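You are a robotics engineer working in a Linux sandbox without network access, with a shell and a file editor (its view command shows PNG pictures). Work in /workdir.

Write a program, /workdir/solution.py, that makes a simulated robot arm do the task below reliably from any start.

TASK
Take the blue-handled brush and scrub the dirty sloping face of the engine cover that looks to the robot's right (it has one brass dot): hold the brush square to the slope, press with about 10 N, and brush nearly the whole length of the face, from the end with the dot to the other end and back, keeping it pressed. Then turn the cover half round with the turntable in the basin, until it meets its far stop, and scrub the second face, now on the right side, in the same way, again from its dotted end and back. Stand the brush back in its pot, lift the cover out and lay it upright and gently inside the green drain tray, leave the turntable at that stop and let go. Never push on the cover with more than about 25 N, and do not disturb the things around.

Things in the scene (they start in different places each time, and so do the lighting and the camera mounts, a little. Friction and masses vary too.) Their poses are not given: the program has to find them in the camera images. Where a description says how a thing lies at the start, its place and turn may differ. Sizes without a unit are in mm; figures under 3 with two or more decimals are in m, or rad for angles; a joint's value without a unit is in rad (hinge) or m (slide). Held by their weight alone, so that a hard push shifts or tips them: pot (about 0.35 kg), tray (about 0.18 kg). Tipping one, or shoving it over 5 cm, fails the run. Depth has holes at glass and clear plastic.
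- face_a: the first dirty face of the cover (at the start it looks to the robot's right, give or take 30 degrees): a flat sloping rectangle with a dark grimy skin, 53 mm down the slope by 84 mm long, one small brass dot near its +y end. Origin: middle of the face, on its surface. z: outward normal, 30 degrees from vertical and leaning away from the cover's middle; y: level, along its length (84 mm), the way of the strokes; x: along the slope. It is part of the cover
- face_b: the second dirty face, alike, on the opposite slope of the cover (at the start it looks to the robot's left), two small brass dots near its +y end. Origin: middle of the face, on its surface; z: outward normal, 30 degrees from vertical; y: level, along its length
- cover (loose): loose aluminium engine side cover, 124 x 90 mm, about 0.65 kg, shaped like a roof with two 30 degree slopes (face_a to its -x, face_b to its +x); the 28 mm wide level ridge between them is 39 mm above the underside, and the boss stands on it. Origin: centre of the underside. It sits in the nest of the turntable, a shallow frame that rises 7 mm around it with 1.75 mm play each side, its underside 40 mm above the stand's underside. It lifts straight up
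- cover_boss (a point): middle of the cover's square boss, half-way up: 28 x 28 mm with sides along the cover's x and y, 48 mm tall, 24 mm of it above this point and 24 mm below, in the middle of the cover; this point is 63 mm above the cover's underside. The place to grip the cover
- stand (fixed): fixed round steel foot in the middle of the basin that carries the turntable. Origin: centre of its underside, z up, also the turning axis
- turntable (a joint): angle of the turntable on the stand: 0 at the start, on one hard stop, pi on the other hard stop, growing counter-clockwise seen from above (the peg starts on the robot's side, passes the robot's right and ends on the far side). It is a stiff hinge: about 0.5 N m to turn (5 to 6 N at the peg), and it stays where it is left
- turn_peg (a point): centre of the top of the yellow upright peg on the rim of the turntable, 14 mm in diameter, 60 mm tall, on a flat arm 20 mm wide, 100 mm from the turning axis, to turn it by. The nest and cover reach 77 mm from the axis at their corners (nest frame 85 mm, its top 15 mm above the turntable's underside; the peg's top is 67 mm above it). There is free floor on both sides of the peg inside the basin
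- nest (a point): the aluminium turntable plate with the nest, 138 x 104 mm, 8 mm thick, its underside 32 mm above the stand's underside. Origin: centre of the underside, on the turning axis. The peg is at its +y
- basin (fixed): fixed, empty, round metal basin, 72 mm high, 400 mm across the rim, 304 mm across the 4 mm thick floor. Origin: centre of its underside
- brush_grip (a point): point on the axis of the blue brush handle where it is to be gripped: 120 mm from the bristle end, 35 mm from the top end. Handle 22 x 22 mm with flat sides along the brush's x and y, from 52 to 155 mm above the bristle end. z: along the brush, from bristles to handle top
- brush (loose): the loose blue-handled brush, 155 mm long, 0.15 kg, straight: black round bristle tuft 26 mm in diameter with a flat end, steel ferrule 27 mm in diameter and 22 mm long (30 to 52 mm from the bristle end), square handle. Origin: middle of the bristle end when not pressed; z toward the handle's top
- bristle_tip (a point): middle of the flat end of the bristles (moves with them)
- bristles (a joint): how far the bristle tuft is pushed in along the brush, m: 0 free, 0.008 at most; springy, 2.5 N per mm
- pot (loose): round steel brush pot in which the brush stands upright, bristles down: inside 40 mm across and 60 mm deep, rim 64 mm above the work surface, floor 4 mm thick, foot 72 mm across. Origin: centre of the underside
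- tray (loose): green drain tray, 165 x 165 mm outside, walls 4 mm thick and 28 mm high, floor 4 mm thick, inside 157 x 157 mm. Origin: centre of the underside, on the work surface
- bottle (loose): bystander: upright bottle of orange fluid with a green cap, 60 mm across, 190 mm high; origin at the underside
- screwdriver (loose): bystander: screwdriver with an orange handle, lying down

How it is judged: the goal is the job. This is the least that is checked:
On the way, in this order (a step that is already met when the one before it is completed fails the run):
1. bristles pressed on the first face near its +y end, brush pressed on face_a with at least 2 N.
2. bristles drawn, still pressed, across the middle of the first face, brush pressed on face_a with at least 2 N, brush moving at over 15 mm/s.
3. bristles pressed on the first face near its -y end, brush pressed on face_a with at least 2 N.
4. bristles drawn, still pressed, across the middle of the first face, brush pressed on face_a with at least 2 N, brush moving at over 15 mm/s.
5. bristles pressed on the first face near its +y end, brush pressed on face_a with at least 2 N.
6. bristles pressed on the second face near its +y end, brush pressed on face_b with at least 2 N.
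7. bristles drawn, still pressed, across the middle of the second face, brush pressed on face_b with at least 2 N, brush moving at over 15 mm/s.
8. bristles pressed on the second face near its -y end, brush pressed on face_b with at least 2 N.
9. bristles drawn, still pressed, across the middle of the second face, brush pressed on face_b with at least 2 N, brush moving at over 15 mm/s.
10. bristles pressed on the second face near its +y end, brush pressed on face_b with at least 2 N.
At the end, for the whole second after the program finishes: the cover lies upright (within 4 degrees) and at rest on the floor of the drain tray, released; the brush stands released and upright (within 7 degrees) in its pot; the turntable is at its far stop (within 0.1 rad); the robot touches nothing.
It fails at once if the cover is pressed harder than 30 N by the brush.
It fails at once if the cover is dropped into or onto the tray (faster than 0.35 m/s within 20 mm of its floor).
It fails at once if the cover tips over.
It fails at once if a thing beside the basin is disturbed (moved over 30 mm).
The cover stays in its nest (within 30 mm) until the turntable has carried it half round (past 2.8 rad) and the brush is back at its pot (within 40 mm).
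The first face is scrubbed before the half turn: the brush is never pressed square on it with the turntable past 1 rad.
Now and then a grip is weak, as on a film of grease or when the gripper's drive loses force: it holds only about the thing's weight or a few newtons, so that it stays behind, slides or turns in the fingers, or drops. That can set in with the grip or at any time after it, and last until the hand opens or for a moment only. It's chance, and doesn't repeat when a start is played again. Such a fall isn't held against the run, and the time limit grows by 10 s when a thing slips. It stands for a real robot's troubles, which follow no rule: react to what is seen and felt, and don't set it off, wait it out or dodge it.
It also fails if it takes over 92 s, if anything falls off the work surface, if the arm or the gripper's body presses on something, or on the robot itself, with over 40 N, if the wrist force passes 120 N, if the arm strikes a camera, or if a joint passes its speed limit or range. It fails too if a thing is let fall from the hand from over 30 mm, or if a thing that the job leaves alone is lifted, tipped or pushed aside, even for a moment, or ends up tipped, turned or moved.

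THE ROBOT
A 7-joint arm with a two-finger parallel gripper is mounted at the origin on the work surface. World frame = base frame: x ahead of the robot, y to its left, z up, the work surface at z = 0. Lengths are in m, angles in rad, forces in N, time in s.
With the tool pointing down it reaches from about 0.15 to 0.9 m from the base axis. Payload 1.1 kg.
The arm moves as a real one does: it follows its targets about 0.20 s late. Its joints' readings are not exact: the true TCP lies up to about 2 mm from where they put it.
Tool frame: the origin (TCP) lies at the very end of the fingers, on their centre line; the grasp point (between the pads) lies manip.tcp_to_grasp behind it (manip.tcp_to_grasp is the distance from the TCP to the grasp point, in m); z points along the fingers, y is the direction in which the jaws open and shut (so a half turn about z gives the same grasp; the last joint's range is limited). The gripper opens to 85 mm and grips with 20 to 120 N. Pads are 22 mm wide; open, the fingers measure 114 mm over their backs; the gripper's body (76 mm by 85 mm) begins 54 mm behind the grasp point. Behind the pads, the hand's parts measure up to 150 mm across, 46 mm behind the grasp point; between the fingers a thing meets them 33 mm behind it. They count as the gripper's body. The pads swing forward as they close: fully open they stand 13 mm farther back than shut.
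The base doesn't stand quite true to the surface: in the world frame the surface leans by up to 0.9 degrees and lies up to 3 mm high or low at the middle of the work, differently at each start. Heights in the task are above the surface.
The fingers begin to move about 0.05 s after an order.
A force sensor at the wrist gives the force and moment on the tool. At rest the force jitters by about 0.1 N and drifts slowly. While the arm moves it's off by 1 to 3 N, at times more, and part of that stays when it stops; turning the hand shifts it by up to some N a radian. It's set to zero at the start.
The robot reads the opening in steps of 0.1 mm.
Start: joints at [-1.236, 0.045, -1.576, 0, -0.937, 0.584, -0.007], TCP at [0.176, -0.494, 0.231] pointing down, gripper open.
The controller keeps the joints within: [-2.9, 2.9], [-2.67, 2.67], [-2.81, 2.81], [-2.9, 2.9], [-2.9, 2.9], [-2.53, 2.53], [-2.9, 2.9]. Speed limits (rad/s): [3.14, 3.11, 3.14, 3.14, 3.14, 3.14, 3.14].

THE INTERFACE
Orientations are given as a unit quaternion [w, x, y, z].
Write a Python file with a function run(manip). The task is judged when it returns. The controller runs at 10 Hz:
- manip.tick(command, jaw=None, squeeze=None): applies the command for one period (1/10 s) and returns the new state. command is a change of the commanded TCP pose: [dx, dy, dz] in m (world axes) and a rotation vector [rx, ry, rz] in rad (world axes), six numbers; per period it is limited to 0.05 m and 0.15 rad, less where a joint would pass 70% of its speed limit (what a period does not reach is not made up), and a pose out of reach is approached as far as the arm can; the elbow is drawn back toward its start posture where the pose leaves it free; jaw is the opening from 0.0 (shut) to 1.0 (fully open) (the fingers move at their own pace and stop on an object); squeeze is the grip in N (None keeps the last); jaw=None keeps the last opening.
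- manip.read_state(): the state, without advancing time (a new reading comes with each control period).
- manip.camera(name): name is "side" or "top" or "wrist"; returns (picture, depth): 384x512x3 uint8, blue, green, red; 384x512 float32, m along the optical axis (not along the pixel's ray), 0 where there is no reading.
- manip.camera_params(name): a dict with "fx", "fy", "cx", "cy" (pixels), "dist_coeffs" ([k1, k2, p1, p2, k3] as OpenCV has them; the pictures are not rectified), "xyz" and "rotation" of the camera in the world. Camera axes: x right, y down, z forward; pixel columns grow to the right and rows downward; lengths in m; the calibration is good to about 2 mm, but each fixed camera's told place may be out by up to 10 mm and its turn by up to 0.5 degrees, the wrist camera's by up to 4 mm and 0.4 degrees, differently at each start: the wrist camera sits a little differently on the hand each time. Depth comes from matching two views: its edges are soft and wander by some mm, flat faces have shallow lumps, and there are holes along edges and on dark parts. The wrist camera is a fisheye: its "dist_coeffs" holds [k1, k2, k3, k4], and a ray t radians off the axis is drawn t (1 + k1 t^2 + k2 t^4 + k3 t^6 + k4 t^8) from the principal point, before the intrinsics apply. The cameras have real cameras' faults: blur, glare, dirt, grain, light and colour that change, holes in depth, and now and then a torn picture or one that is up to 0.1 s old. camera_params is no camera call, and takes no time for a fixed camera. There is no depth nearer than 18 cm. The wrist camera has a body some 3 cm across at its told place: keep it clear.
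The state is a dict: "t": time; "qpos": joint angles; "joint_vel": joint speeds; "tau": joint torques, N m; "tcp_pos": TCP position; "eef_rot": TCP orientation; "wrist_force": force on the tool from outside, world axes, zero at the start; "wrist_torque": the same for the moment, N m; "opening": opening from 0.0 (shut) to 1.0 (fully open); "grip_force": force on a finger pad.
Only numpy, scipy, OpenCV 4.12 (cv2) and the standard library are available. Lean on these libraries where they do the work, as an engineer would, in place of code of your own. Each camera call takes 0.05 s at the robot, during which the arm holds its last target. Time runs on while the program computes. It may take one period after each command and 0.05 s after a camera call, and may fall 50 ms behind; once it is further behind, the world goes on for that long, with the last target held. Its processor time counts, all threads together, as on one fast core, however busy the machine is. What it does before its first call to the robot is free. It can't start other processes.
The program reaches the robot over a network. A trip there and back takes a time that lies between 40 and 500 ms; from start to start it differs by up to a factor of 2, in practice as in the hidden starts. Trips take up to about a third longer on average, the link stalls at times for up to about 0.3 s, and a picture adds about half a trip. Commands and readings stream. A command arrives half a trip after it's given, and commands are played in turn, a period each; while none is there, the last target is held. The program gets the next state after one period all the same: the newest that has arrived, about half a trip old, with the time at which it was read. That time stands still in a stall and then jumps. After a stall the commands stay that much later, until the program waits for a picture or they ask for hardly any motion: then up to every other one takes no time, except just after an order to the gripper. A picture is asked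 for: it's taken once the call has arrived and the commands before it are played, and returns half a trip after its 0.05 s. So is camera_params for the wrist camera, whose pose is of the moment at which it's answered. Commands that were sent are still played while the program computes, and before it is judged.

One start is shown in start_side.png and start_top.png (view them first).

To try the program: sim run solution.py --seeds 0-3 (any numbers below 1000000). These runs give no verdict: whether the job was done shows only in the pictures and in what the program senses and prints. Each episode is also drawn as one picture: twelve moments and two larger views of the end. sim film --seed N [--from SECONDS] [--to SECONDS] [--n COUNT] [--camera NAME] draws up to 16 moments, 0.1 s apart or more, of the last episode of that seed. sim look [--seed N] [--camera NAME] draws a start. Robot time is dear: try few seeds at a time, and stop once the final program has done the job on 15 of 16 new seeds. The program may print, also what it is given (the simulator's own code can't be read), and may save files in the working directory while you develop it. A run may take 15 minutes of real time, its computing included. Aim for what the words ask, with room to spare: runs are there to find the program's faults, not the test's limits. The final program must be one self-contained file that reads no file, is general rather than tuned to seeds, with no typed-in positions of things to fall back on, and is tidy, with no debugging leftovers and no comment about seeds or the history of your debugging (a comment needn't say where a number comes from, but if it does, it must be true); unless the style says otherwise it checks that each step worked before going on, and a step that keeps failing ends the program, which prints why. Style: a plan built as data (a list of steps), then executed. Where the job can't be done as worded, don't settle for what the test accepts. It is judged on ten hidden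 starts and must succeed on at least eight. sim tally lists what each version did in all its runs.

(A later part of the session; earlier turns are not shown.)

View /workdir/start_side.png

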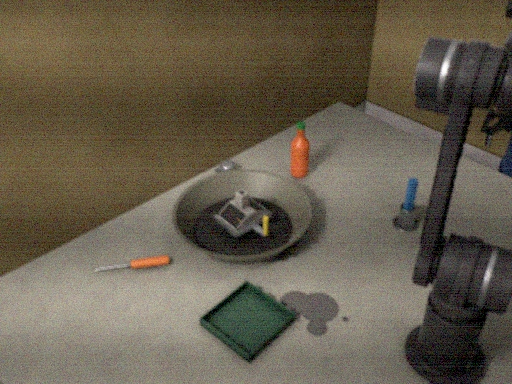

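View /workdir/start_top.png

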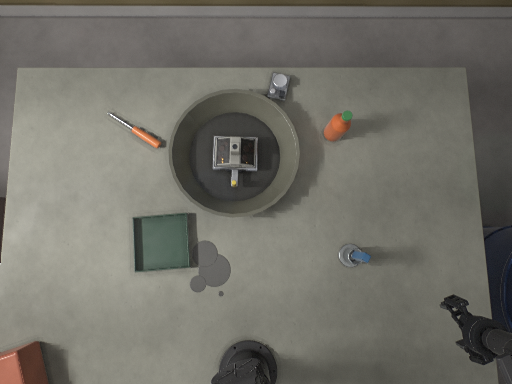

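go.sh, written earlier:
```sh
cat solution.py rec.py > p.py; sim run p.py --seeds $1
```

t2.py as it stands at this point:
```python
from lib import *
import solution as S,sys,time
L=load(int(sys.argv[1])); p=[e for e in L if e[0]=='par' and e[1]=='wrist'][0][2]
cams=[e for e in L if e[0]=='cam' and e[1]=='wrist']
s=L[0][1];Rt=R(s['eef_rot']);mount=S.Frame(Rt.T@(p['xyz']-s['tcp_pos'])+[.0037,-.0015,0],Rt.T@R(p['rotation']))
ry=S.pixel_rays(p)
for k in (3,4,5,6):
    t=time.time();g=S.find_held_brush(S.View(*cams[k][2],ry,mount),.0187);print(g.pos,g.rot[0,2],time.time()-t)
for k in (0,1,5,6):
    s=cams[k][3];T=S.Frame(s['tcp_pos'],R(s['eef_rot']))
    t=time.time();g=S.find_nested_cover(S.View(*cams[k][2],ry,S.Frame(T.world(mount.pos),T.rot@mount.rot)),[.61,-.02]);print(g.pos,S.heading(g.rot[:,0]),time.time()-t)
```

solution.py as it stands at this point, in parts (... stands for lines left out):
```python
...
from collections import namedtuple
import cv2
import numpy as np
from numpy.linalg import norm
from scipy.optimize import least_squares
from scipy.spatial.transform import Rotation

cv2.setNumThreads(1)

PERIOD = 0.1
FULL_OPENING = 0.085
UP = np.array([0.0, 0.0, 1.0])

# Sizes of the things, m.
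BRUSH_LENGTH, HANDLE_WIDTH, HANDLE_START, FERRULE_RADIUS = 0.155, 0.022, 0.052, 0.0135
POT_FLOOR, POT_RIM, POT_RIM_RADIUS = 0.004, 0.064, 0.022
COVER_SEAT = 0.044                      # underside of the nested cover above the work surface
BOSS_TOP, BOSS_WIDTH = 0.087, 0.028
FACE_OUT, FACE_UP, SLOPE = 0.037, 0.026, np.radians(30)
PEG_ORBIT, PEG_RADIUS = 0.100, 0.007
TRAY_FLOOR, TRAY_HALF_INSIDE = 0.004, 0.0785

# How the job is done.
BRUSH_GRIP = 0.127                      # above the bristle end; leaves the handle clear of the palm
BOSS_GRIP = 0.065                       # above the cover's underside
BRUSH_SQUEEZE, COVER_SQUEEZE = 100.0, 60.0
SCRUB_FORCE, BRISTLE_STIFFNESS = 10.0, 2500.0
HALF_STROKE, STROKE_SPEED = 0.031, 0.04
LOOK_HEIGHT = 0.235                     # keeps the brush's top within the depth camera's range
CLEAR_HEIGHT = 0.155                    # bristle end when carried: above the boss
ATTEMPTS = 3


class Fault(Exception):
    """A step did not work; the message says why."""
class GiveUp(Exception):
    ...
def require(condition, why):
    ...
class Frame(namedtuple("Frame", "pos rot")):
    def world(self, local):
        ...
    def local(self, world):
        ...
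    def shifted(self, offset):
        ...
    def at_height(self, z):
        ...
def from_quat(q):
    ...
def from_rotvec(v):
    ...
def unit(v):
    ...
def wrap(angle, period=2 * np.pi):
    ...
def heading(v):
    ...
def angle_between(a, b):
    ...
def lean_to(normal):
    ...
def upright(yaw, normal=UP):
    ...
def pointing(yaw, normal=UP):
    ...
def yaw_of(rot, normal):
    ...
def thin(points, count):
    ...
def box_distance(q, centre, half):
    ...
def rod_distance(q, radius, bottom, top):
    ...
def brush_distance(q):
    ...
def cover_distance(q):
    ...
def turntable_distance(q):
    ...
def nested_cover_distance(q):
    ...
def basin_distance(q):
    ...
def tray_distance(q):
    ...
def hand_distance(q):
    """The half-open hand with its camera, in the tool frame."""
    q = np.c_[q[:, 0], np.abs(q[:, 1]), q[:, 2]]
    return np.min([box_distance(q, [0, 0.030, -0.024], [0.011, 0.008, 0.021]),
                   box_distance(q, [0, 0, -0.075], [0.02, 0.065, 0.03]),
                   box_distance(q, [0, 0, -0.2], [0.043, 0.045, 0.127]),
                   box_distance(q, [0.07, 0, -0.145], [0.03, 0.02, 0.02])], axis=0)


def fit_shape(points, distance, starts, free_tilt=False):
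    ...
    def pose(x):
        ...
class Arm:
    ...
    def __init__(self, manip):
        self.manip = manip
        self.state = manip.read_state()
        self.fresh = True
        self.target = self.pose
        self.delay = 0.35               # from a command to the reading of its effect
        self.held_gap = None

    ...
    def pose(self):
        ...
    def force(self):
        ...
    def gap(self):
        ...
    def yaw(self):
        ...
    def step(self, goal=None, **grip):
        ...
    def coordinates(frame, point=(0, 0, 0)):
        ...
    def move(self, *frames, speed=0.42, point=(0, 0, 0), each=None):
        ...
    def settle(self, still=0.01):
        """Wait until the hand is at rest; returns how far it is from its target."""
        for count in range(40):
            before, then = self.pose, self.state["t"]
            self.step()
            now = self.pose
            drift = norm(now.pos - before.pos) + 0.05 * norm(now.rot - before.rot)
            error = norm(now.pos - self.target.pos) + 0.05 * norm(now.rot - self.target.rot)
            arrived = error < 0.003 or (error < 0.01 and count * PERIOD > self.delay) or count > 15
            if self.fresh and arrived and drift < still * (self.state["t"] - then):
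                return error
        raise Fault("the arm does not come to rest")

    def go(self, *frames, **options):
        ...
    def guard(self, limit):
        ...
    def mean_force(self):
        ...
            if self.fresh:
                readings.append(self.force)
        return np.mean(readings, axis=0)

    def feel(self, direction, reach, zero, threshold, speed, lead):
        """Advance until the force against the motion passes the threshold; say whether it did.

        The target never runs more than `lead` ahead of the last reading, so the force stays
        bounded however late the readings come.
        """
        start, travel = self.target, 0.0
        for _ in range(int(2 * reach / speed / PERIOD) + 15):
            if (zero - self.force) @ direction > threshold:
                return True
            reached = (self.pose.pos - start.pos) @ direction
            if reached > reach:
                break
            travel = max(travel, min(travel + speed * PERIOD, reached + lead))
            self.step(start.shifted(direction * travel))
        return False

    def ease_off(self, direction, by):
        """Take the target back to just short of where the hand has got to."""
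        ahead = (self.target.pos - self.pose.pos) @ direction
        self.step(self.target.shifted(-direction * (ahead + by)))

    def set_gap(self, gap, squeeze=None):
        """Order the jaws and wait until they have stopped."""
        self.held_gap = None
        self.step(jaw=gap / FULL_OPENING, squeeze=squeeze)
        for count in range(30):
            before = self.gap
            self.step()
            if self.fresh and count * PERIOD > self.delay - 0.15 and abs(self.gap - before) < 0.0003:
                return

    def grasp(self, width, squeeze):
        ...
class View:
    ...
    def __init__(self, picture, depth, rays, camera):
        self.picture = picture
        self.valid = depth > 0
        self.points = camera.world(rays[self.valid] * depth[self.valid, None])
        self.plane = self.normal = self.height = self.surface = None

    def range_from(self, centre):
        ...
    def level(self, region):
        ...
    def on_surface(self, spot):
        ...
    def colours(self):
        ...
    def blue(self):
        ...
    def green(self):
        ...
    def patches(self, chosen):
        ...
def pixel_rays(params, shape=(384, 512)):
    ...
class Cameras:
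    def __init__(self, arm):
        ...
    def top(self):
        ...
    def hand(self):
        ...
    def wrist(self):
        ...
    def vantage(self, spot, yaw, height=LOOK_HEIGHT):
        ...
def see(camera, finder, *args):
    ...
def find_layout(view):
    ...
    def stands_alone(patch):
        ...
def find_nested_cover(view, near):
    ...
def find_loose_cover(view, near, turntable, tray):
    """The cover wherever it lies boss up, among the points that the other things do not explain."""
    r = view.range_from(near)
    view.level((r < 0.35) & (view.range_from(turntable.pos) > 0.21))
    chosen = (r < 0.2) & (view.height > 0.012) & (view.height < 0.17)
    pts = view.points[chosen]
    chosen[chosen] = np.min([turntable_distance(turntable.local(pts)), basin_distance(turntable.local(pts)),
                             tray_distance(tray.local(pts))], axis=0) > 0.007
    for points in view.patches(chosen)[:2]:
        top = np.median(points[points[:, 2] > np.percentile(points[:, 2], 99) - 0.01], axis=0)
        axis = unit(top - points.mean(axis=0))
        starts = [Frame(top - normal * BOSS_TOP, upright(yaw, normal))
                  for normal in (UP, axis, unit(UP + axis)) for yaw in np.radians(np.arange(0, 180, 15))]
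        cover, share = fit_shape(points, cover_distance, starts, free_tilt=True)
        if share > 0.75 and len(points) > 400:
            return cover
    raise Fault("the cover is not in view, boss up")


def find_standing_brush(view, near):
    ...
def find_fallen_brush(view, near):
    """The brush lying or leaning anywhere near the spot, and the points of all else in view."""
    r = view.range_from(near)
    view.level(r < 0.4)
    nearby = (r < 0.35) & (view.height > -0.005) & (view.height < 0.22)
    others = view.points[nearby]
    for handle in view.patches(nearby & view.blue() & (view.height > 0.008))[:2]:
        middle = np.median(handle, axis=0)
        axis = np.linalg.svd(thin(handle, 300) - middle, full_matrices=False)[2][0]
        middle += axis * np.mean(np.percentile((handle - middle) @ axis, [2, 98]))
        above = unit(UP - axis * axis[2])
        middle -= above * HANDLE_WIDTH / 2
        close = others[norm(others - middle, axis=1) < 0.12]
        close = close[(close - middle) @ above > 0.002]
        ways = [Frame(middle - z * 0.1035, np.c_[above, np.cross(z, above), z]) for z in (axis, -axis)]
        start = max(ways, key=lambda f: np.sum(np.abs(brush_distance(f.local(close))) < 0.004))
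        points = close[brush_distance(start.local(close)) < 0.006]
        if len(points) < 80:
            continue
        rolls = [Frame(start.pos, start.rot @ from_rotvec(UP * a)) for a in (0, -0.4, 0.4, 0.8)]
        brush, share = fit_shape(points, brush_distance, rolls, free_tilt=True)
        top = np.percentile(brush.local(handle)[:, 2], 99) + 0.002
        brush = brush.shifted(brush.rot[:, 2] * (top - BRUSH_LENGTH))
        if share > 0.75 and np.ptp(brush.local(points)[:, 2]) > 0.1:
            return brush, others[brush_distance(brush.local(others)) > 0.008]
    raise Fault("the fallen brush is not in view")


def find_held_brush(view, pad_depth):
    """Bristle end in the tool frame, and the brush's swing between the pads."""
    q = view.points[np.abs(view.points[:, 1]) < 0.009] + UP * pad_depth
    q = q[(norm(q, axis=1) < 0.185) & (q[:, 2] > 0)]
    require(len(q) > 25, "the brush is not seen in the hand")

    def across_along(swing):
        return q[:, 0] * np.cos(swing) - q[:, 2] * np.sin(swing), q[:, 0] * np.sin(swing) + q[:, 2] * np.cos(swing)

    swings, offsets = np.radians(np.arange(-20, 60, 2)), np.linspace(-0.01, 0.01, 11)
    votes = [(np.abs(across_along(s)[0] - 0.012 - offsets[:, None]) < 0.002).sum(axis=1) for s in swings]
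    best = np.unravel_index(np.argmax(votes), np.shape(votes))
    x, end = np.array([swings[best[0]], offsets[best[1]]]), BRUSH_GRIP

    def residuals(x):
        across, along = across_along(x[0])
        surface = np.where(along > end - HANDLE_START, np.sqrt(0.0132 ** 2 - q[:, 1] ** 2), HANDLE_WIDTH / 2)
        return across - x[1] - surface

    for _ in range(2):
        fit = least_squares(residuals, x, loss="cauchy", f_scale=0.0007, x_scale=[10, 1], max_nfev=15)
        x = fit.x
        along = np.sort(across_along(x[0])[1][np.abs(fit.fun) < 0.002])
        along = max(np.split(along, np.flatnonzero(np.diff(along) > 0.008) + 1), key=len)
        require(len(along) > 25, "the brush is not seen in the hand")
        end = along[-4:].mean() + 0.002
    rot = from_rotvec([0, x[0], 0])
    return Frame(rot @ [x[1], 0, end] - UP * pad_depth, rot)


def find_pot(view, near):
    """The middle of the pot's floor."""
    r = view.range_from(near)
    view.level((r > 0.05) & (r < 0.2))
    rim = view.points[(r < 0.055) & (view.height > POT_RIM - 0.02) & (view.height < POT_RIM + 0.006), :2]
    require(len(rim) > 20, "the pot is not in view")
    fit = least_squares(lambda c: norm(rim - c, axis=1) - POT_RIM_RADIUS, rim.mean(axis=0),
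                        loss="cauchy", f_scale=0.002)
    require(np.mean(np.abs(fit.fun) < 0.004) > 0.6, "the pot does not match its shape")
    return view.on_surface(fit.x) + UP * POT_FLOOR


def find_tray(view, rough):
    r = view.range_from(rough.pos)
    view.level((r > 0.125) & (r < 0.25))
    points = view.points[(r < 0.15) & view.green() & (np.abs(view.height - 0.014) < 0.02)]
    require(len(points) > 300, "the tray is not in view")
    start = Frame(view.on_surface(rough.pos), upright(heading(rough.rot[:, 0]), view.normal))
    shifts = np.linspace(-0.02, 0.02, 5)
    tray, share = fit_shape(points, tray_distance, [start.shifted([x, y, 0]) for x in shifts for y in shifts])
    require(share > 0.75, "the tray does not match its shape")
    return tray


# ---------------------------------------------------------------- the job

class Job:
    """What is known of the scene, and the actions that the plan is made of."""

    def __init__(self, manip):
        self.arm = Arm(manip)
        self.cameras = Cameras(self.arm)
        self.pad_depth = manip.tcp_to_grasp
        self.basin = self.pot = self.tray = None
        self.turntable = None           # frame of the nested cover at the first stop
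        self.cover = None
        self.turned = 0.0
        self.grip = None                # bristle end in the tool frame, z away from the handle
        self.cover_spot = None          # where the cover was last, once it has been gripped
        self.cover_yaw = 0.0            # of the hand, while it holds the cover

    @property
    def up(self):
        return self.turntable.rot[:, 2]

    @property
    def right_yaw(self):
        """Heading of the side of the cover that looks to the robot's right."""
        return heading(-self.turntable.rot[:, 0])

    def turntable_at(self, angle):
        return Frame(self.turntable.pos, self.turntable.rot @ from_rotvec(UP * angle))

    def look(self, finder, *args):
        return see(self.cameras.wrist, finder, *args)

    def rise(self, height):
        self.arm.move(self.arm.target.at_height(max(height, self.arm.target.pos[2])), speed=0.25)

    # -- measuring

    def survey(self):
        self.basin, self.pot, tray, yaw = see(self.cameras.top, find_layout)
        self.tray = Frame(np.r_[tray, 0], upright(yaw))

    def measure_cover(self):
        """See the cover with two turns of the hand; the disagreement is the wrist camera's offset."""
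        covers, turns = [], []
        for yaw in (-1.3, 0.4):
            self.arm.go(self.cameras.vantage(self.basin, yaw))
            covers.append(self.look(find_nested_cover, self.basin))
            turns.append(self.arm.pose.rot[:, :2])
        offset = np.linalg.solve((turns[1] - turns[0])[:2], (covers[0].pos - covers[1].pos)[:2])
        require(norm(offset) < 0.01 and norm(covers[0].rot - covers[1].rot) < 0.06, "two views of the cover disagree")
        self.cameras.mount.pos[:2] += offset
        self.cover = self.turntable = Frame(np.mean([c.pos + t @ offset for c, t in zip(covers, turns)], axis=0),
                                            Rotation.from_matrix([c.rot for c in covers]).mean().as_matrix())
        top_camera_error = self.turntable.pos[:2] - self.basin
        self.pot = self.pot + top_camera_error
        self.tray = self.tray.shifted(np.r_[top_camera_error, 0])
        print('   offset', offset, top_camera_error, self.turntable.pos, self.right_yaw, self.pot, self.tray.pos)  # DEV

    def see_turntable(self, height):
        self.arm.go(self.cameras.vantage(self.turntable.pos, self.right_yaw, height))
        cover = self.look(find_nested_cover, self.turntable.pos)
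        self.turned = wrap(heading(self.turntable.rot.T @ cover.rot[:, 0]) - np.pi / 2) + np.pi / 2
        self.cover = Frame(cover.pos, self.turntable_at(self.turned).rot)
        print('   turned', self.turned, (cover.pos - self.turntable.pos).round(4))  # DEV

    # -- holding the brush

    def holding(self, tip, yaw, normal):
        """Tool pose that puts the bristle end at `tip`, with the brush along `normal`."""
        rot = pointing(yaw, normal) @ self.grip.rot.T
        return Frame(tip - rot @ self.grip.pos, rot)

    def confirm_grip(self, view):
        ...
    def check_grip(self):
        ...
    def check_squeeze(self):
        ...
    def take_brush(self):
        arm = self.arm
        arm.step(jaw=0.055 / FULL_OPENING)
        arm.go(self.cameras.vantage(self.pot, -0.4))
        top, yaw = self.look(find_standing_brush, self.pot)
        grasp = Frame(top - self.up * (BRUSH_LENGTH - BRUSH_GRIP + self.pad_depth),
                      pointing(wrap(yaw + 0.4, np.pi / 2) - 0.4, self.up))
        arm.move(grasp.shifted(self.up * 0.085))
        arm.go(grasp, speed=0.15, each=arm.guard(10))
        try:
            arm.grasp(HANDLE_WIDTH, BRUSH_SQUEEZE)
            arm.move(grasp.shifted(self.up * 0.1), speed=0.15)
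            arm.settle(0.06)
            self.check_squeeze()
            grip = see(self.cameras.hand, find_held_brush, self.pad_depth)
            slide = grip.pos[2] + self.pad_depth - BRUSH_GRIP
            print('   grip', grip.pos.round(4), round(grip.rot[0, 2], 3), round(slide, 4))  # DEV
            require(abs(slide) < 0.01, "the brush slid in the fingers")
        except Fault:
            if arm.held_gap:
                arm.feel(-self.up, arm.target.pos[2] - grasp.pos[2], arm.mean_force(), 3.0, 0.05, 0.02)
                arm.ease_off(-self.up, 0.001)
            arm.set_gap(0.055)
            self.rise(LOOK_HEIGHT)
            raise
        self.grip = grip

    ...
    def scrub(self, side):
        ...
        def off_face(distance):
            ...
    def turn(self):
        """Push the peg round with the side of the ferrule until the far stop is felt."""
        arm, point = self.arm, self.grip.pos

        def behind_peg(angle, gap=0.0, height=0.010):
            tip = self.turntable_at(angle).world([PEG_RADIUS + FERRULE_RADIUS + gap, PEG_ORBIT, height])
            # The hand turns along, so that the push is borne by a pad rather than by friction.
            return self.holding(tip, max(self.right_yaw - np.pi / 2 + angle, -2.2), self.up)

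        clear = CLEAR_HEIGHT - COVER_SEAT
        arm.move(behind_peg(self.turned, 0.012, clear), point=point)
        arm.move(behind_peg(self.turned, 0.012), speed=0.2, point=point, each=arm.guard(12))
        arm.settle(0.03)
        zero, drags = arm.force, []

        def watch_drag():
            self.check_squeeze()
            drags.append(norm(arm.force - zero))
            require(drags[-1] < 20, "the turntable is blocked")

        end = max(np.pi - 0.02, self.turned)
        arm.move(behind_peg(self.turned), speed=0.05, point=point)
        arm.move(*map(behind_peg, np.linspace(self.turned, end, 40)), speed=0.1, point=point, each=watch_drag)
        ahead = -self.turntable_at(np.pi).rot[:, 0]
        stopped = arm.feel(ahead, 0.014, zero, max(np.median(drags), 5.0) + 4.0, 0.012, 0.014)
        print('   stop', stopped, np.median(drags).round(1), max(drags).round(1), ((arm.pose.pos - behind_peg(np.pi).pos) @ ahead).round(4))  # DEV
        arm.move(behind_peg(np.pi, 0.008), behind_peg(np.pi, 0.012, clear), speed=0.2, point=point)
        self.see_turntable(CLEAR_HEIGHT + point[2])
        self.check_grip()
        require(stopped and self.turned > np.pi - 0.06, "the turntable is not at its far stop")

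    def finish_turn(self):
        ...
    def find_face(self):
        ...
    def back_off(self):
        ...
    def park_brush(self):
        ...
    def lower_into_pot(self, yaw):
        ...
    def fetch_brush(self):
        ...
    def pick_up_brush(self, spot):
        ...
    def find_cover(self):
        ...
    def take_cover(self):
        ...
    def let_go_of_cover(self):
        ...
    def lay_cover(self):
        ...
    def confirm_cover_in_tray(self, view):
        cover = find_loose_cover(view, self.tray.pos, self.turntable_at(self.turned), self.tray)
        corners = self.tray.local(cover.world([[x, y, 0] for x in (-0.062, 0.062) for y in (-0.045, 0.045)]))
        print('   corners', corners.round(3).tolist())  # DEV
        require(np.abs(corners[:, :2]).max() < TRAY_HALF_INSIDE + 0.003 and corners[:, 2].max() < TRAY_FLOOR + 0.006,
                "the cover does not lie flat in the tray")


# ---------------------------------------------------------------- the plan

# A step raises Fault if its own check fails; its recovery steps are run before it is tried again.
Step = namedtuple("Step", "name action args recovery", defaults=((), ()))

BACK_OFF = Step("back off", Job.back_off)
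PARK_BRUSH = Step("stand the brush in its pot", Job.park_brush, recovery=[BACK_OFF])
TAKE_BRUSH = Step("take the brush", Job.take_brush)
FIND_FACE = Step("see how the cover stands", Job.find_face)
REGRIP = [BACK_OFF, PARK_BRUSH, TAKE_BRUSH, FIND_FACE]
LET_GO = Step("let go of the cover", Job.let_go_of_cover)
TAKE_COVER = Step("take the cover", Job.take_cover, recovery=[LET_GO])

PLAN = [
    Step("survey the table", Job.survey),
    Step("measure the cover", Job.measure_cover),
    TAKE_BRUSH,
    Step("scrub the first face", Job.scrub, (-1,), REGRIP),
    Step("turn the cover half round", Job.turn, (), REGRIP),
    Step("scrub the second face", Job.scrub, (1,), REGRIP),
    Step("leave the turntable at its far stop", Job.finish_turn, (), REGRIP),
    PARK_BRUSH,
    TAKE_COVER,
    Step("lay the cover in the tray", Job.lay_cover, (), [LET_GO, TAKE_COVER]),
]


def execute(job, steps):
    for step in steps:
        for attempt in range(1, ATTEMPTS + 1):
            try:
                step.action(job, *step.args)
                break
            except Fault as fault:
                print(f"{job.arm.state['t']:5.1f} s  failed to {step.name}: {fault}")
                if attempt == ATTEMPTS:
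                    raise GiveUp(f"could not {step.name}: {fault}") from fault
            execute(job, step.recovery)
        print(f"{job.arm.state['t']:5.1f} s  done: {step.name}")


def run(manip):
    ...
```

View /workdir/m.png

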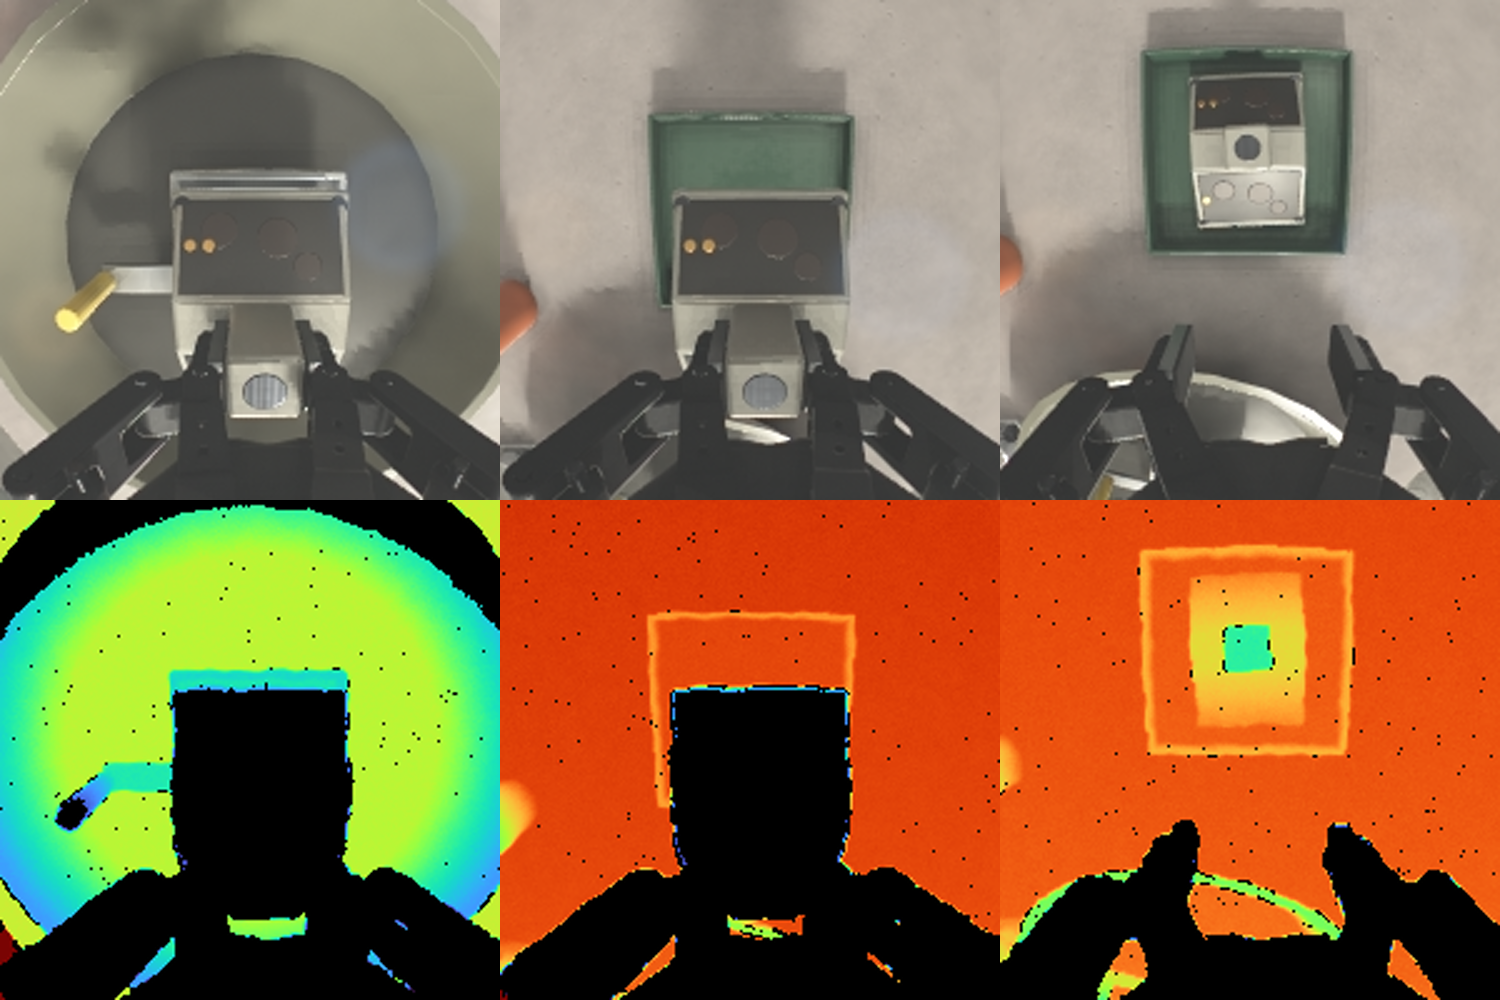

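```bash
cd /workdir; cat > ed1.py <<'E'
s=open('solution.py').read()
def rep(a,b,n=1):
    global s
    assert s.count(a)>=1,a
    s=s.replace(a,b)
def between(a,b,new):
    global s
    i=s.index(a); j=s.index(b,i); s=s[:i]+new+s[j:]
rep("PERIOD = 0.1\n","PERIOD = 0.1\nDELAY = 0.35                            # from a command to the reading of its effect, s\n")
rep("        self.delay = 0.35               # from a command to the reading of its effect\n","")
rep("self.delay","DELAY"); rep("arm.delay","DELAY")
rep("0.031, 0.04\n","0.031, 0.045\n")
rep("box_distance(q, [0, 0.030, -0.024], [0.011, 0.008, 0.021])","box_distance(q, [0, 0.026, -0.0225], [0.011, 0.015, 0.0225])")
rep("""        The target never runs more than `lead` ahead of the last reading, so the force stays
        bounded however late the readings come.
""","""        Once the target is `lead` ahead of the last reading it only creeps, so the force stays
        small however late the readings come.
""")
rep("travel = max(travel, min(travel + speed * PERIOD, reached + lead))","travel += np.clip(reached + lead - travel, 0.0002 * self.fresh, speed * PERIOD)")
rep("int(2 * reach / speed / PERIOD) + 15","int(3 * reach / speed / PERIOD) + 15")
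between("    def ease_off(","    def set_gap(",'''    def set_down(self, direction, clear, reach, zero, threshold, lead):
        """Lower the held thing, briskly over the `clear` distance, until it rests on something."""
        touched = (self.feel(direction, clear - 0.008, zero, threshold + 1, 0.07, 0.018)
                   or self.feel(direction, reach, zero, threshold, 0.015, lead))
        ahead = (self.target.pos - self.pose.pos) @ direction
        self.step(self.target.shifted(-direction * ahead))
        return touched

''')
rep("        self.picture = picture\n","        self.picture, self.eye = picture, camera.pos\n")
rep("""        above = unit(UP - axis * axis[2])
        middle -= above * HANDLE_WIDTH / 2
""","""        front = unit(np.cross(axis, np.cross(view.eye - middle, axis)))
        middle -= front * HANDLE_WIDTH / 2
""")
rep("(close - middle) @ above > 0.002","(close - middle) @ front > 0.002")
rep("np.c_[above, np.cross(z, above), z]","np.c_[front, np.cross(z, front), z]")
rep("if share > 0.75 and len(points) > 400","if share > 0.65 and len(points) > 400")
rep('''    """Bristle end in the tool frame, and the brush's swing between the pads."""''','''    """The bristle end in the tool frame; between the pads the brush can only slide and swing."""''')
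rep("def find_pot(",'''def find_cover_slide(view):
    """How far the held cover has slid down; until it does, it is too near to give any depth."""
    x, y, z = view.points.T
    face = (np.abs(x - FACE_OUT) < 0.02) & (np.abs(y) < 0.035) & (z < 0.1)
    if face.sum() < 150:
        return 0.0
    return np.median(z[face] + FACE_UP - (x[face] - FACE_OUT) * np.tan(SLOPE))


def find_pot(''')
between("def find_cover_slide(","def find_pot(",'''def find_cover_hang(view, gripped):
    """How far below the TCP the held cover's underside is; it gives depth only if it has slid down."""
    x, y, z = view.points.T
    face = (np.abs(x - FACE_OUT) < 0.02) & (np.abs(y) < 0.035) & (z < 0.1)
    if face.sum() < 150:
        return gripped
    return max(gripped, np.median(z[face] + FACE_UP - (x[face] - FACE_OUT) * np.tan(SLOPE)))


''')
rep("# ---------------------------------------------------------------- the job\n",'''def choose_brush_grasp(brush, obstacles):
    """A tool pose on the handle of a fallen brush: clear of things, and easy to stand it up from."""
    axis = brush.rot[:, 2]
    side = brush.rot[:, 0] if axis[2] > 0.9 else unit(UP - axis * axis[2])
    obstacles = obstacles[norm(obstacles - brush.pos, axis=1) < 0.33]
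    obstacles = np.r_[thin(obstacles[norm(obstacles - brush.world([0, 0, 0.11]), axis=1) < 0.07], 1200),
                      thin(obstacles, 1200)]
    for swing in np.radians([0, 25, 50, 65, 80]):
        z = -axis * np.cos(swing) - side * np.sin(swing)
        x = -axis * np.sin(swing) + side * np.cos(swing)
        rot = np.c_[x, np.cross(z, x), z]
        if abs(yaw_of(rot, -z) - heading(brush.pos)) > 2.3:
            rot = rot * [-1, -1, 1]
        if angle_between(-z, UP) > np.radians(45):
            continue
        for bite in (0.015, 0.008, 0.004, 0.0):
            for along in ((0.13,) if swing < 0.5 else (0.115, 0.135, 0.095)):
                tool = Frame(brush.world([0, 0, along]) + z * bite, rot)
                if np.sum(hand_distance(tool.local(obstacles)) < 0.002) < 3:
                    return tool
    raise Fault("there is no room to grip the fallen brush")


# ---------------------------------------------------------------- the job
''')
between("        self.cover_spot = None ","    @property\n    def up(","        self.cover_gripped = False      # once it has been, it need not sit in its nest\n\n")
between("    def see_turntable(","        cover = self.look(find_nested",'''    def see_turntable(self):
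        height = CLEAR_HEIGHT + self.grip.pos[2] if self.arm.held_gap else 0.205
        self.arm.go(self.cameras.vantage(self.turntable.pos, self.right_yaw, height))
''')
rep("    # -- holding the brush\n",'''    def check_far_stop(self):
        self.see_turntable()
        require(self.turned > np.pi - 0.06, "the turntable is not at its far stop")

    # -- holding the brush
''')
rep("        arm.move(grasp.shifted(self.up * 0.085))\n","        self.pot = top - self.up * BRUSH_LENGTH\n        arm.move(grasp.shifted(self.up * 0.085))\n")
rep("""                arm.feel(-self.up, arm.target.pos[2] - grasp.pos[2], arm.mean_force(), 3.0, 0.05, 0.02)
                arm.ease_off(-self.up, 0.001)
""","""                arm.set_down(-self.up, arm.target.pos[2] - grasp.pos[2] - 0.005, 0.008, arm.mean_force(), 2.5, 0.006)
""")
between("        self.see_turntable(CLEAR_HEIGHT + point[2])","# ---------------------------------------------------------------- the plan",'''        self.check_far_stop()
        self.check_grip()
        require(stopped, "the far stop was not felt")

    # -- putting the brush away

    def back_off(self):
        """Take the load off the brush and lift it clear."""
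        arm = self.arm
        arm.held_gap = None
        push = arm.force * [1, 1, 0]
        away = -arm.target.rot[:, 2] * 0.03 + unit(push) * min(norm(push), 8) * 0.0015
        arm.move(arm.target.shifted(away), speed=0.15)
        self.rise(CLEAR_HEIGHT + 0.11)

    def park_brush(self):
        """Stand the brush in its pot, however it sits in the hand, or wherever it has fallen."""
        arm, yaw = self.arm, -0.8
        if abs(arm.gap - HANDLE_WIDTH) < 0.006:
            arm.held_gap = HANDLE_WIDTH
            self.rise(CLEAR_HEIGHT + 0.11)
            arm.go(self.cameras.vantage(self.pot, yaw, CLEAR_HEIGHT + 0.11))
            self.pot = self.look(find_pot, self.pot)
            self.grip = see(self.cameras.hand, find_held_brush, self.pad_depth)
        else:
            spot = arm.target.world([0, 0, 0.08])
            arm.step(jaw=0.055 / FULL_OPENING)
            self.rise(LOOK_HEIGHT)
            if norm(spot[:2] - self.pot[:2]) < 0.15 and self.brush_is_in_pot():
                return
            self.pick_up_brush(spot)
        swing = self.grip.rot[0, 2]
        if abs(swing) > 0.5:
            # The hand has to lean: let it lean away from the basin and toward the robot.
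            yaw = wrap(np.copysign(2.2, self.pot[1]) + (np.pi if swing < 0 else 0))
            arm.move(self.holding(self.pot + self.up * 0.19, yaw, self.up))
        self.lower_into_pot(yaw)

    def lower_into_pot(self, yaw):
        arm, point, up = self.arm, self.grip.pos, self.up
        arm.move(self.holding(self.pot + up * (POT_RIM + 0.035), yaw, up), speed=0.3, point=point)
        for aside in (0.0, 0.006, -0.006):
            mouth = self.pot + up * (POT_RIM - POT_FLOOR) + pointing(yaw, up)[:, 0] * aside
            arm.go(self.holding(mouth + up * 0.008, yaw, up), speed=0.15, point=point)
            zero = arm.mean_force()
            if not arm.feel(-up, 0.013, zero, 3.5, 0.04, 0.01):
                break
        else:
            raise Fault("the brush does not go into the pot")
        arm.set_down(-up, (arm.target.world(point) - self.pot) @ up - 0.005, 0.012, zero, 2.0, 0.005)
        print('   floor', (arm.pose.world(point) - self.pot).round(4), aside, (arm.force - zero).round(1))  # DEV
        arm.set_gap(0.055)
        clear = arm.target.shifted(-arm.target.rot[:, 2] * 0.06)
        arm.move(clear, clear.at_height(0.21), speed=0.2)

    def see_brush_lean(self):
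        self.arm.go(self.cameras.vantage(self.pot, np.clip(self.arm.yaw, -0.8, 0.0)))
        top, _ = self.look(find_standing_brush, self.pot)
        print('   lean', (top - self.pot - self.up * BRUSH_LENGTH).round(4))  # DEV
        return norm(np.cross(top - self.pot, self.up))

    def brush_is_in_pot(self):
        try:
            return self.see_brush_lean() < 0.04
        except Fault:
            return False

    def check_brush_stands(self):
        require(self.see_brush_lean() < 0.012, "the brush leans in its pot")

    def locate_fallen_brush(self, spot):
        yaw = np.clip(self.arm.yaw, -1.5, 1.5)
        for place in (spot, self.turntable.pos, self.pot):
            self.arm.go(self.cameras.vantage(place, yaw))
            try:
                brush, obstacles = self.look(find_fallen_brush, place)
            except Fault:
                continue
            middle = brush.world([0, 0, BRUSH_LENGTH / 2])
            if norm(middle[:2] - place[:2]) < 0.08 or brush.rot[2, 2] > 0.9:
                return brush, obstacles
            self.arm.go(self.cameras.vantage(middle, yaw))
            return self.look(find_fallen_brush, middle)
        raise Fault("the fallen brush is not in view")

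    def pick_up_brush(self, spot):
        arm = self.arm
        brush, obstacles = self.locate_fallen_brush(spot)
        grasp = choose_brush_grasp(brush, obstacles)
        print('   fallen', brush.pos.round(3), brush.rot[:, 2].round(2), grasp.rot[:, 2].round(2), grasp.local(brush.pos).round(4))  # DEV
        arm.step(jaw=0.046 / FULL_OPENING)
        before = grasp.shifted(-grasp.rot[:, 2] * 0.05)
        arm.move(before.at_height(max(before.pos[2], 0.19)), before, speed=0.3)
        arm.go(grasp, speed=0.1, each=arm.guard(15))
        arm.grasp(HANDLE_WIDTH, BRUSH_SQUEEZE)
        tip, away = arm.pose.local(brush.pos), -brush.rot[:, 2] @ arm.pose.rot
        self.grip = Frame(tip * [1, 0, 1], from_rotvec([0, np.arctan2(away[0], away[2]), 0]))
        arm.move(grasp.shifted(UP * 0.03), speed=0.1)
        self.rise(0.25)

    # -- the cover

    def take_cover(self):
        arm = self.arm
        if arm.held_gap:
            return
        arm.step(jaw=0.06 / FULL_OPENING)
        if self.cover_gripped:
            spot = arm.pose.pos
            self.rise(0.19)
            arm.go(self.cameras.vantage(spot, np.clip(arm.yaw, -2, 2), 0.215))
            self.cover = self.look(find_loose_cover, spot, self.turntable_at(self.turned), self.tray)
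        normal = self.cover.rot[:, 2]
        require(angle_between(normal, UP) < 0.8, "the cover lies on its side")
        yaw = wrap(yaw_of(self.cover.rot, normal) + 1.0, np.pi) - 1.0 if self.cover_gripped else self.right_yaw
        yaw += wrap(yaw_of(self.cover.rot, normal) - yaw, np.pi)
        grasp = Frame(self.cover.world([0, 0, BOSS_GRIP - self.pad_depth]), pointing(yaw, normal))
        arm.move(grasp.shifted(normal * 0.075))
        arm.go(grasp, speed=0.13, each=arm.guard(12))
        empty = arm.mean_force()
        self.cover_gripped = True
        arm.grasp(BOSS_WIDTH, COVER_SQUEEZE)
        print('   grasp', round(arm.gap, 4), (arm.force - empty).round(1))  # DEV
        arm.move(grasp.shifted(self.up * 0.022), speed=0.06)
        arm.settle(0.02)
        loaded = arm.mean_force()
        print('   weight', (empty - loaded).round(1), round(arm.state['grip_force']))  # DEV
        try:
            require((empty - loaded) @ self.up > 3.5, "the cover stayed behind")
            require(arm.state["grip_force"] > 0.6 * COVER_SQUEEZE, "the grip has lost its force")
        except Fault:
            arm.feel(-self.up, 0.022, empty - self.up * 6, 4.0, 0.015, 0.004)
            arm.set_gap(0.06)
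            raise

    def lay_cover(self):
        arm = self.arm
        hang = BOSS_GRIP - self.pad_depth
        yaw = arm.yaw + wrap(heading(self.tray.rot[:, 0]) - arm.yaw, np.pi / 2)
        lifted = arm.target.at_height(self.turntable.pos[2] + 0.075 + hang)
        arm.move(lifted, Frame(lifted.pos, pointing(arm.yaw)), speed=0.2)
        # Stopping short of the tray lets the camera see it past the cover.
        short = Frame(self.tray.pos - pointing(yaw)[:, 0] * 0.03, pointing(yaw))
        arm.go(short.at_height(lifted.pos[2]), speed=0.33)
        self.tray = self.look(find_tray, self.tray)
        hang = find_cover_hang(self.cameras.hand(), hang)
        up = self.tray.rot[:, 2]
        rest = Frame(self.tray.pos + up * (TRAY_FLOOR + hang),
                     pointing(yaw + wrap(heading(self.tray.rot[:, 0]) - yaw, np.pi / 2), up))
        loaded = arm.force
        arm.move(rest.shifted(up * 0.07), speed=0.15)
        arm.move(rest.shifted(up * 0.013), speed=0.1, each=arm.guard(6))
        touched = arm.set_down(-up, 0.0, 0.025, loaded, 3.5, 0.0035)
        print('   touch', hang, self.tray.pos.round(4), ((arm.pose.pos - rest.pos) @ up).round(4), (arm.force - loaded).round(1))  # DEV
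        require(touched, "the cover does not meet the tray's floor")
        arm.set_gap(0.06)
        arm.move(arm.target.at_height(0.11), speed=0.25)
        arm.go(self.cameras.vantage(self.tray.pos, yaw, 0.16))
        self.look(self.confirm_cover_in_tray)

    def confirm_cover_in_tray(self, view):
        cover = find_loose_cover(view, self.tray.pos, self.turntable_at(self.turned), self.tray)
        corners = self.tray.local(cover.world([[x, y, 0] for x in (-0.062, 0.062) for y in (-0.045, 0.045)]))
        print('   corners', corners.round(3).tolist())  # DEV
        require(np.abs(corners[:, :2]).max() < TRAY_HALF_INSIDE + 0.003 and corners[:, 2].max() < TRAY_FLOOR + 0.006,
                "the cover does not lie flat in the tray")


''')
between('BACK_OFF = Step(','def execute(','''BACK_OFF = Step("back off", Job.back_off)
PARK_BRUSH = Step("stand the brush in its pot", Job.park_brush, recovery=[BACK_OFF])
TAKE_BRUSH = Step("take the brush", Job.take_brush, recovery=[PARK_BRUSH])
REGRIP = [BACK_OFF, PARK_BRUSH, TAKE_BRUSH]
SEE_TURNTABLE = Step("see how the turntable stands", Job.see_turntable)
TURN = Step("turn the cover to the far stop", Job.turn, recovery=[*REGRIP, SEE_TURNTABLE])
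CHECK_BRUSH = Step("see the brush upright in its pot", Job.check_brush_stands, recovery=[TAKE_BRUSH, PARK_BRUSH])
TAKE_COVER = Step("take the cover", Job.take_cover)

PLAN = [
    Step("survey the table", Job.survey),
    Step("measure the cover", Job.measure_cover),
    TAKE_BRUSH,
    Step("scrub the first face", Job.scrub, args=(-1,), recovery=REGRIP),
    TURN,
    Step("scrub the second face", Job.scrub, args=(1,), recovery=REGRIP),
    PARK_BRUSH,
    CHECK_BRUSH,
    Step("see the turntable still at its stop", Job.check_far_stop,
         recovery=[TAKE_BRUSH, TURN, PARK_BRUSH, CHECK_BRUSH]),
    TAKE_COVER,
    Step("lay the cover in the tray", Job.lay_cover, recovery=[TAKE_COVER]),
]


''')
rep("""        yaw = wrap(yaw_of(self.cover.rot, normal) + 1.0, np.pi) - 1.0 if self.cover_gripped else self.right_yaw
        yaw += wrap(yaw_of(self.cover.rot, normal) - yaw, np.pi)
""","""        yaw = wrap(yaw_of(self.cover.rot, normal) + 0.7, np.pi) - 0.7
""")
rep("""            if (zero - self.force) @ direction > threshold:
                return True
            reached = (self.pose.pos - start.pos) @ direction
            if reached > reach:
""","""            if (zero - self.force) @ direction > threshold:
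                return True
            reached = (self.pose.pos - start.pos) @ direction
            if reached > reach or reach <= 0:
""")
open('solution.py','w').write(s)
E
python3 ed1.py; python3 -c "import solution"; sh go.sh 3-6
```

```text
seed 3: ran (82.17 s, 0.05 s of it while the program computed)
  peaks (forces smoothed over 0.04 s; joint_speed as a share of its limit): {'wrist_N': 14.64, 'joint_speed': 0.54}
  printed:
      0.0 s  done: survey the table
       offset [0.00109693 0.00049987] [0.00151809 0.00225022] [0.53651809 0.03725022 0.04105315] -1.5155600644110756 [ 0.47032623 -0.29821827] [0.36859806 0.43696463 0.        ]
      5.1 s  done: measure the cover
       grip [0.0004 0.     0.1089] 0.012 0.0006
     10.8 s  done: take the brush
       held [-0.0011  0.      0.    ] -0.006 58
       touch 0.0006
     17.6 s  failed to scrub the first face: the brush gives way instead of pressing
     18.7 s  done: back off
       floor [ 0.0008 -0.0008 -0.002 ] 0.0 [-0.9 -0.1  6.9]
     26.0 s  done: stand the brush in its pot
       grip [-1.00e-04  0.00e+00  1.08e-01] 0.004 -0.0003
     30.9 s  done: take the brush
       held [-0.0003  0.      0.0001] -0.001 101
       touch 0.0007
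       F 4 7 9 10 11 11 11 11 12 16 16 15 15 14 13 13 12 12 12 11 12 11 10 11 11 11 10 11 11 10 10 10 10 10 10 10 10 10 10 9 10 9 -0.0029
       held [-0.0004  0.      0.0043] -0.001 101
     39.4 s  done: scrub the first face
       stop True 5.3 6.4 0.0003
       turned 3.1306410903203448 [-0.0003 -0.0017 -0.0006]
       held [ 0.     0.    -0.003] 0.008 101
     49.6 s  done: turn the cover to the far stop
       held [-0.0004  0.      0.0003] -0.003 101
       touch 0.0019
       F 5 6 8 8 8 9 8 9 10 14 14 14 13 13 13 12 12 12 11 11 11 11 10 10 11 10 11 10 11 10 11 11 10 10 10 10 10 10 10 10 9 10 -0.0012
       held [-0.0004  0.      0.0035] -0.004 101
     57.8 s  done: scrub the second face
       floor [ 0.0003 -0.0007 -0.0014] 0.0 [-1.8  0.6  9.6]
     65.2 s  done: stand the brush in its pot
       lean [-0.0002  0.0003  0.0002]
     66.5 s  done: see the brush upright in its pot
       turned 3.131042698642462 [-0.0001  0.0018 -0.0002]
     68.3 s  done: see the turntable still at its stop
       grasp 0.0273 [-1.3 -1.3  8.9]
       weight [ 0.3 -0.1  7.9] 60
     72.0 s  done: take the cover
       touch 0.0463 [ 0.3648  0.4464 -0.0037] 0.0007 [-0.8 -2.2 11.1]
       corners [[-0.063, -0.045, 0.004], [-0.063, 0.045, 0.004], [0.061, -0.044, 0.004], [0.061, 0.046, 0.004]]
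     80.8 s  done: lay the cover in the tray
    log 7
seed 4: ran (68.78 s, 0.07 s of it while the program computed)
  peaks (forces smoothed over 0.04 s; joint_speed as a share of its limit): {'wrist_N': 19.79, 'joint_speed': 0.55}
  printed:
      0.0 s  done: survey the table
       offset [0.00074354 0.00013313] [0.00780729 0.00220176] [0.55780729 0.06220176 0.04317007] -1.961274528817201 [ 0.423294   -0.34792626] [0.3967444 0.4833424 0.       ]
      5.4 s  done: measure the cover
       grip [-0.0003  0.      0.1073] 0.003 -0.001
     10.9 s  done: take the brush
       held [-0.0002  0.     -0.0031] -0.003 101
       touch 0.0015
       F 4 5 6 8 9 9 10 10 12 14 15 15 15 14 14 13 13 12 12 12 11 11 11 11 10 11 10 10 9 9 10 10 9 10 10 10 10 10 10 10 9 9 -0.0015
       held [-0.0003  0.     -0.0019] -0.002 101
     20.0 s  done: scrub the first face
       stop True 5.7 6.5 -0.0002
       turned 3.1419020986159527 [-0.0011 -0.0017 -0.0004]
       held [ 0.0001  0.     -0.0062] 0.004 101
     30.1 s  done: turn the cover to the far stop
       held [ 0.      0.     -0.0022] -0.0 101
       touch 0.0017
       F 4 6 8 9 9 9 8 9 10 13 14 13 14 14 13 12 12 11 11 11 10 10 10 10 9 10 10 11 11 11 11 11 11 11 10 10 10 10 10 10 11 11 -0.0011
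       held [ 0.0002  0.     -0.0033] 0.005 101
     38.2 s  done: scrub the second face
       floor [ 0.0005 -0.0009 -0.0013] 0.0 [-1.8  1.3 12.8]
     45.8 s  done: stand the brush in its pot
       lean [ 0.0008  0.0013 -0.0005]
     47.0 s  done: see the brush upright in its pot
       turned 3.1431230529342162 [-0.001   0.0015 -0.0004]
     49.1 s  done: see the turntable still at its stop
       grasp 0.0276 [-0.3 -1.   1.1]
       weight [-1.8  1.   1.1] 18
     53.3 s  failed to take the cover: the cover stayed behind
       grasp 0.0274 [ 1.6 -3.1 19.4]
       weight [ 0.1 -0.4  7.2] 60
     59.0 s  done: take the cover
       touch 0.0463 [ 0.3892  0.4824 -0.0005] 0.0013 [-1.  -0.1  6.6]
       corners [[0.044, -0.062, 0.004], [-0.046, -0.062, 0.004], [0.045, 0.062, 0.004], [-0.045, 0.062, 0.004]]
     67.5 s  done: lay the cover in the tray
    log 6
seed 5: ran (63.23 s, 0.12 s of it while the program computed)
  peaks (forces smoothed over 0.04 s; joint_speed as a share of its limit): {'wrist_N': 15.04, 'joint_speed': 0.48}
  printed:
      0.0 s  done: survey the table
       offset [-0.00152213 -0.00181941] [-0.0034167  -0.00219051] [ 0.6615833  -0.01219051  0.04141215] -1.7879616665884774 [0.35809174 0.2967384 ] [ 0.42671938 -0.31416402  0.        ]
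      5.3 s  done: measure the cover
       grip [-0.0003  0.      0.1026] -0.014 -0.0057
     11.2 s  done: take the brush
       held [-0.0003  0.      0.0018] -0.023 101
       touch 0.0055
       F 4 5 7 9 9 9 10 10 11 14 15 15 15 15 14 13 14 13 12 12 11 12 11 11 11 10 10 10 11 12 12 11 12 11 11 11 11 10 10 10 10 10 -0.0029
       held [-0.0004  0.      0.0095] -0.024 101
       held [-0.0003  0.      0.0062] -0.021 101
     20.0 s  done: scrub the first face
       stop True 5.7 7.3 0.0007
       turned 3.150756708379147 [-0.0013 -0.0019 -0.0003]
       held [-0.0001  0.      0.0017] -0.017 101
     30.4 s  done: turn the cover to the far stop
       held [-0.0009  0.      0.009 ] -0.03 101
       touch 0.0056
       F 3 5 6 7 8 9 9 9 11 15 16 15 15 14 14 13 13 12 12 12 12 11 11 11 10 10 10 10 9 10 10 10 10 10 10 10 10 10 10 10 10 10 -0.0016
       held [-0.0005  0.      0.0077] -0.025 101
     38.1 s  done: scrub the second face
       floor [ 0.0006 -0.0004 -0.002 ] 0.0 [-0.8 -1.2  9.4]
     46.2 s  done: stand the brush in its pot
       lean [-0.0004  0.001  -0.0012]
     47.2 s  done: see the brush upright in its pot
       turned 3.1356476381817604 [ 0.0006  0.0004 -0.0006]
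     49.3 s  done: see the turntable still at its stop
       grasp 0.0273 [-0.5 -2.5  5.6]
       weight [0.2 0.  6.2] 60
     53.1 s  done: take the cover
       touch 0.0463 [ 0.4346 -0.3051 -0.0059] 0.0 [-1.6  0.8 10.7]
       corners [[-0.061, -0.047, 0.004], [-0.061, 0.043, 0.004], [0.063, -0.046, 0.004], [0.063, 0.044, 0.004]]
     61.8 s  done: lay the cover in the tray
    log 4
seed 6: ran (75.05 s, 0.14 s of it while the program computed)
  peaks (forces smoothed over 0.04 s; joint_speed as a share of its limit): {'wrist_N': 14.64, 'joint_speed': 0.45}
  printed:
      0.0 s  done: survey the table
       offset [ 0.00165767 -0.00110094] [-0.00140271  0.01443624] [ 0.55359729 -0.12056376  0.0492499 ] -1.7003827051631362 [0.48219485 0.41352005] [ 0.47991785 -0.40693513  0.        ]
      4.8 s  done: measure the cover
     15.1 s  failed to take the brush: the grip has lost its force
       lean [0.0004 0.0011 0.0004]
     16.7 s  done: stand the brush in its pot
       grip [1.000e-04 0.000e+00 1.092e-01] -0.006 0.0009
     22.0 s  done: take the brush
       held [-0.0005  0.     -0.001 ] -0.015 101
       touch -0.0005
       F 4 6 8 8 9 10 10 10 12 15 16 15 14 14 14 13 13 12 12 11 11 11 11 11 11 11 11 11 11 11 10 10 10 9 10 10 10 10 9 10 10 10 -0.0023
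       held [-0.0002  0.      0.0029] -0.009 101
     31.3 s  done: scrub the first face
       stop True 5.6 6.5 0.0004
       turned 3.1508341177866637 [-0.0013 -0.0015 -0.0004]
       held [-0.      0.      0.0005] -0.006 101
     41.6 s  done: turn the cover to the far stop
       held [-0.0002  0.      0.0007] -0.011 101
       touch 0.0008
       F 3 4 6 7 8 8 9 9 10 13 14 13 12 12 12 11 11 11 11 10 11 10 10 9 10 10 10 10 10 10 10 10 11 10 11 10 10 10 10 10 10 10 0.0002
       held [-0.0004  0.      0.0007] -0.014 101
     49.9 s  done: scrub the second face
       floor [ 0.0004 -0.0003  0.0001] 0.0 [-0.5 -0.7  5.2]
     58.1 s  done: stand the brush in its pot
       lean [-0.0004  0.0008 -0.0009]
     59.1 s  done: see the brush upright in its pot
       turned 3.1394378532308824 [-0.0006  0.001  -0.0007]
     61.4 s  done: see the turntable still at its stop
       grasp 0.0273 [-0.7 -0.5  9.4]
       weight [ 0.2 -0.1  6.1] 64
     65.1 s  done: take the cover
       touch 0.0463 [ 0.4829 -0.4159  0.005 ] 0.003 [-0.5  1.6  7.6]
       corners [[-0.062, -0.047, 0.004], [-0.062, 0.043, 0.004], [0.062, -0.046, 0.004], [0.062, 0.044, 0.004]]
     73.7 s  done: lay the cover in the tray
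    log 5
seed 3 drawn, picture: /workdir/pics/film_9_3.png
seed 4 drawn, picture: /workdir/pics/film_9_4.png
seed 5 drawn, picture: /workdir/pics/film_9_5.png
seed 6 drawn, picture: /workdir/pics/film_9_6.png
4 run
```

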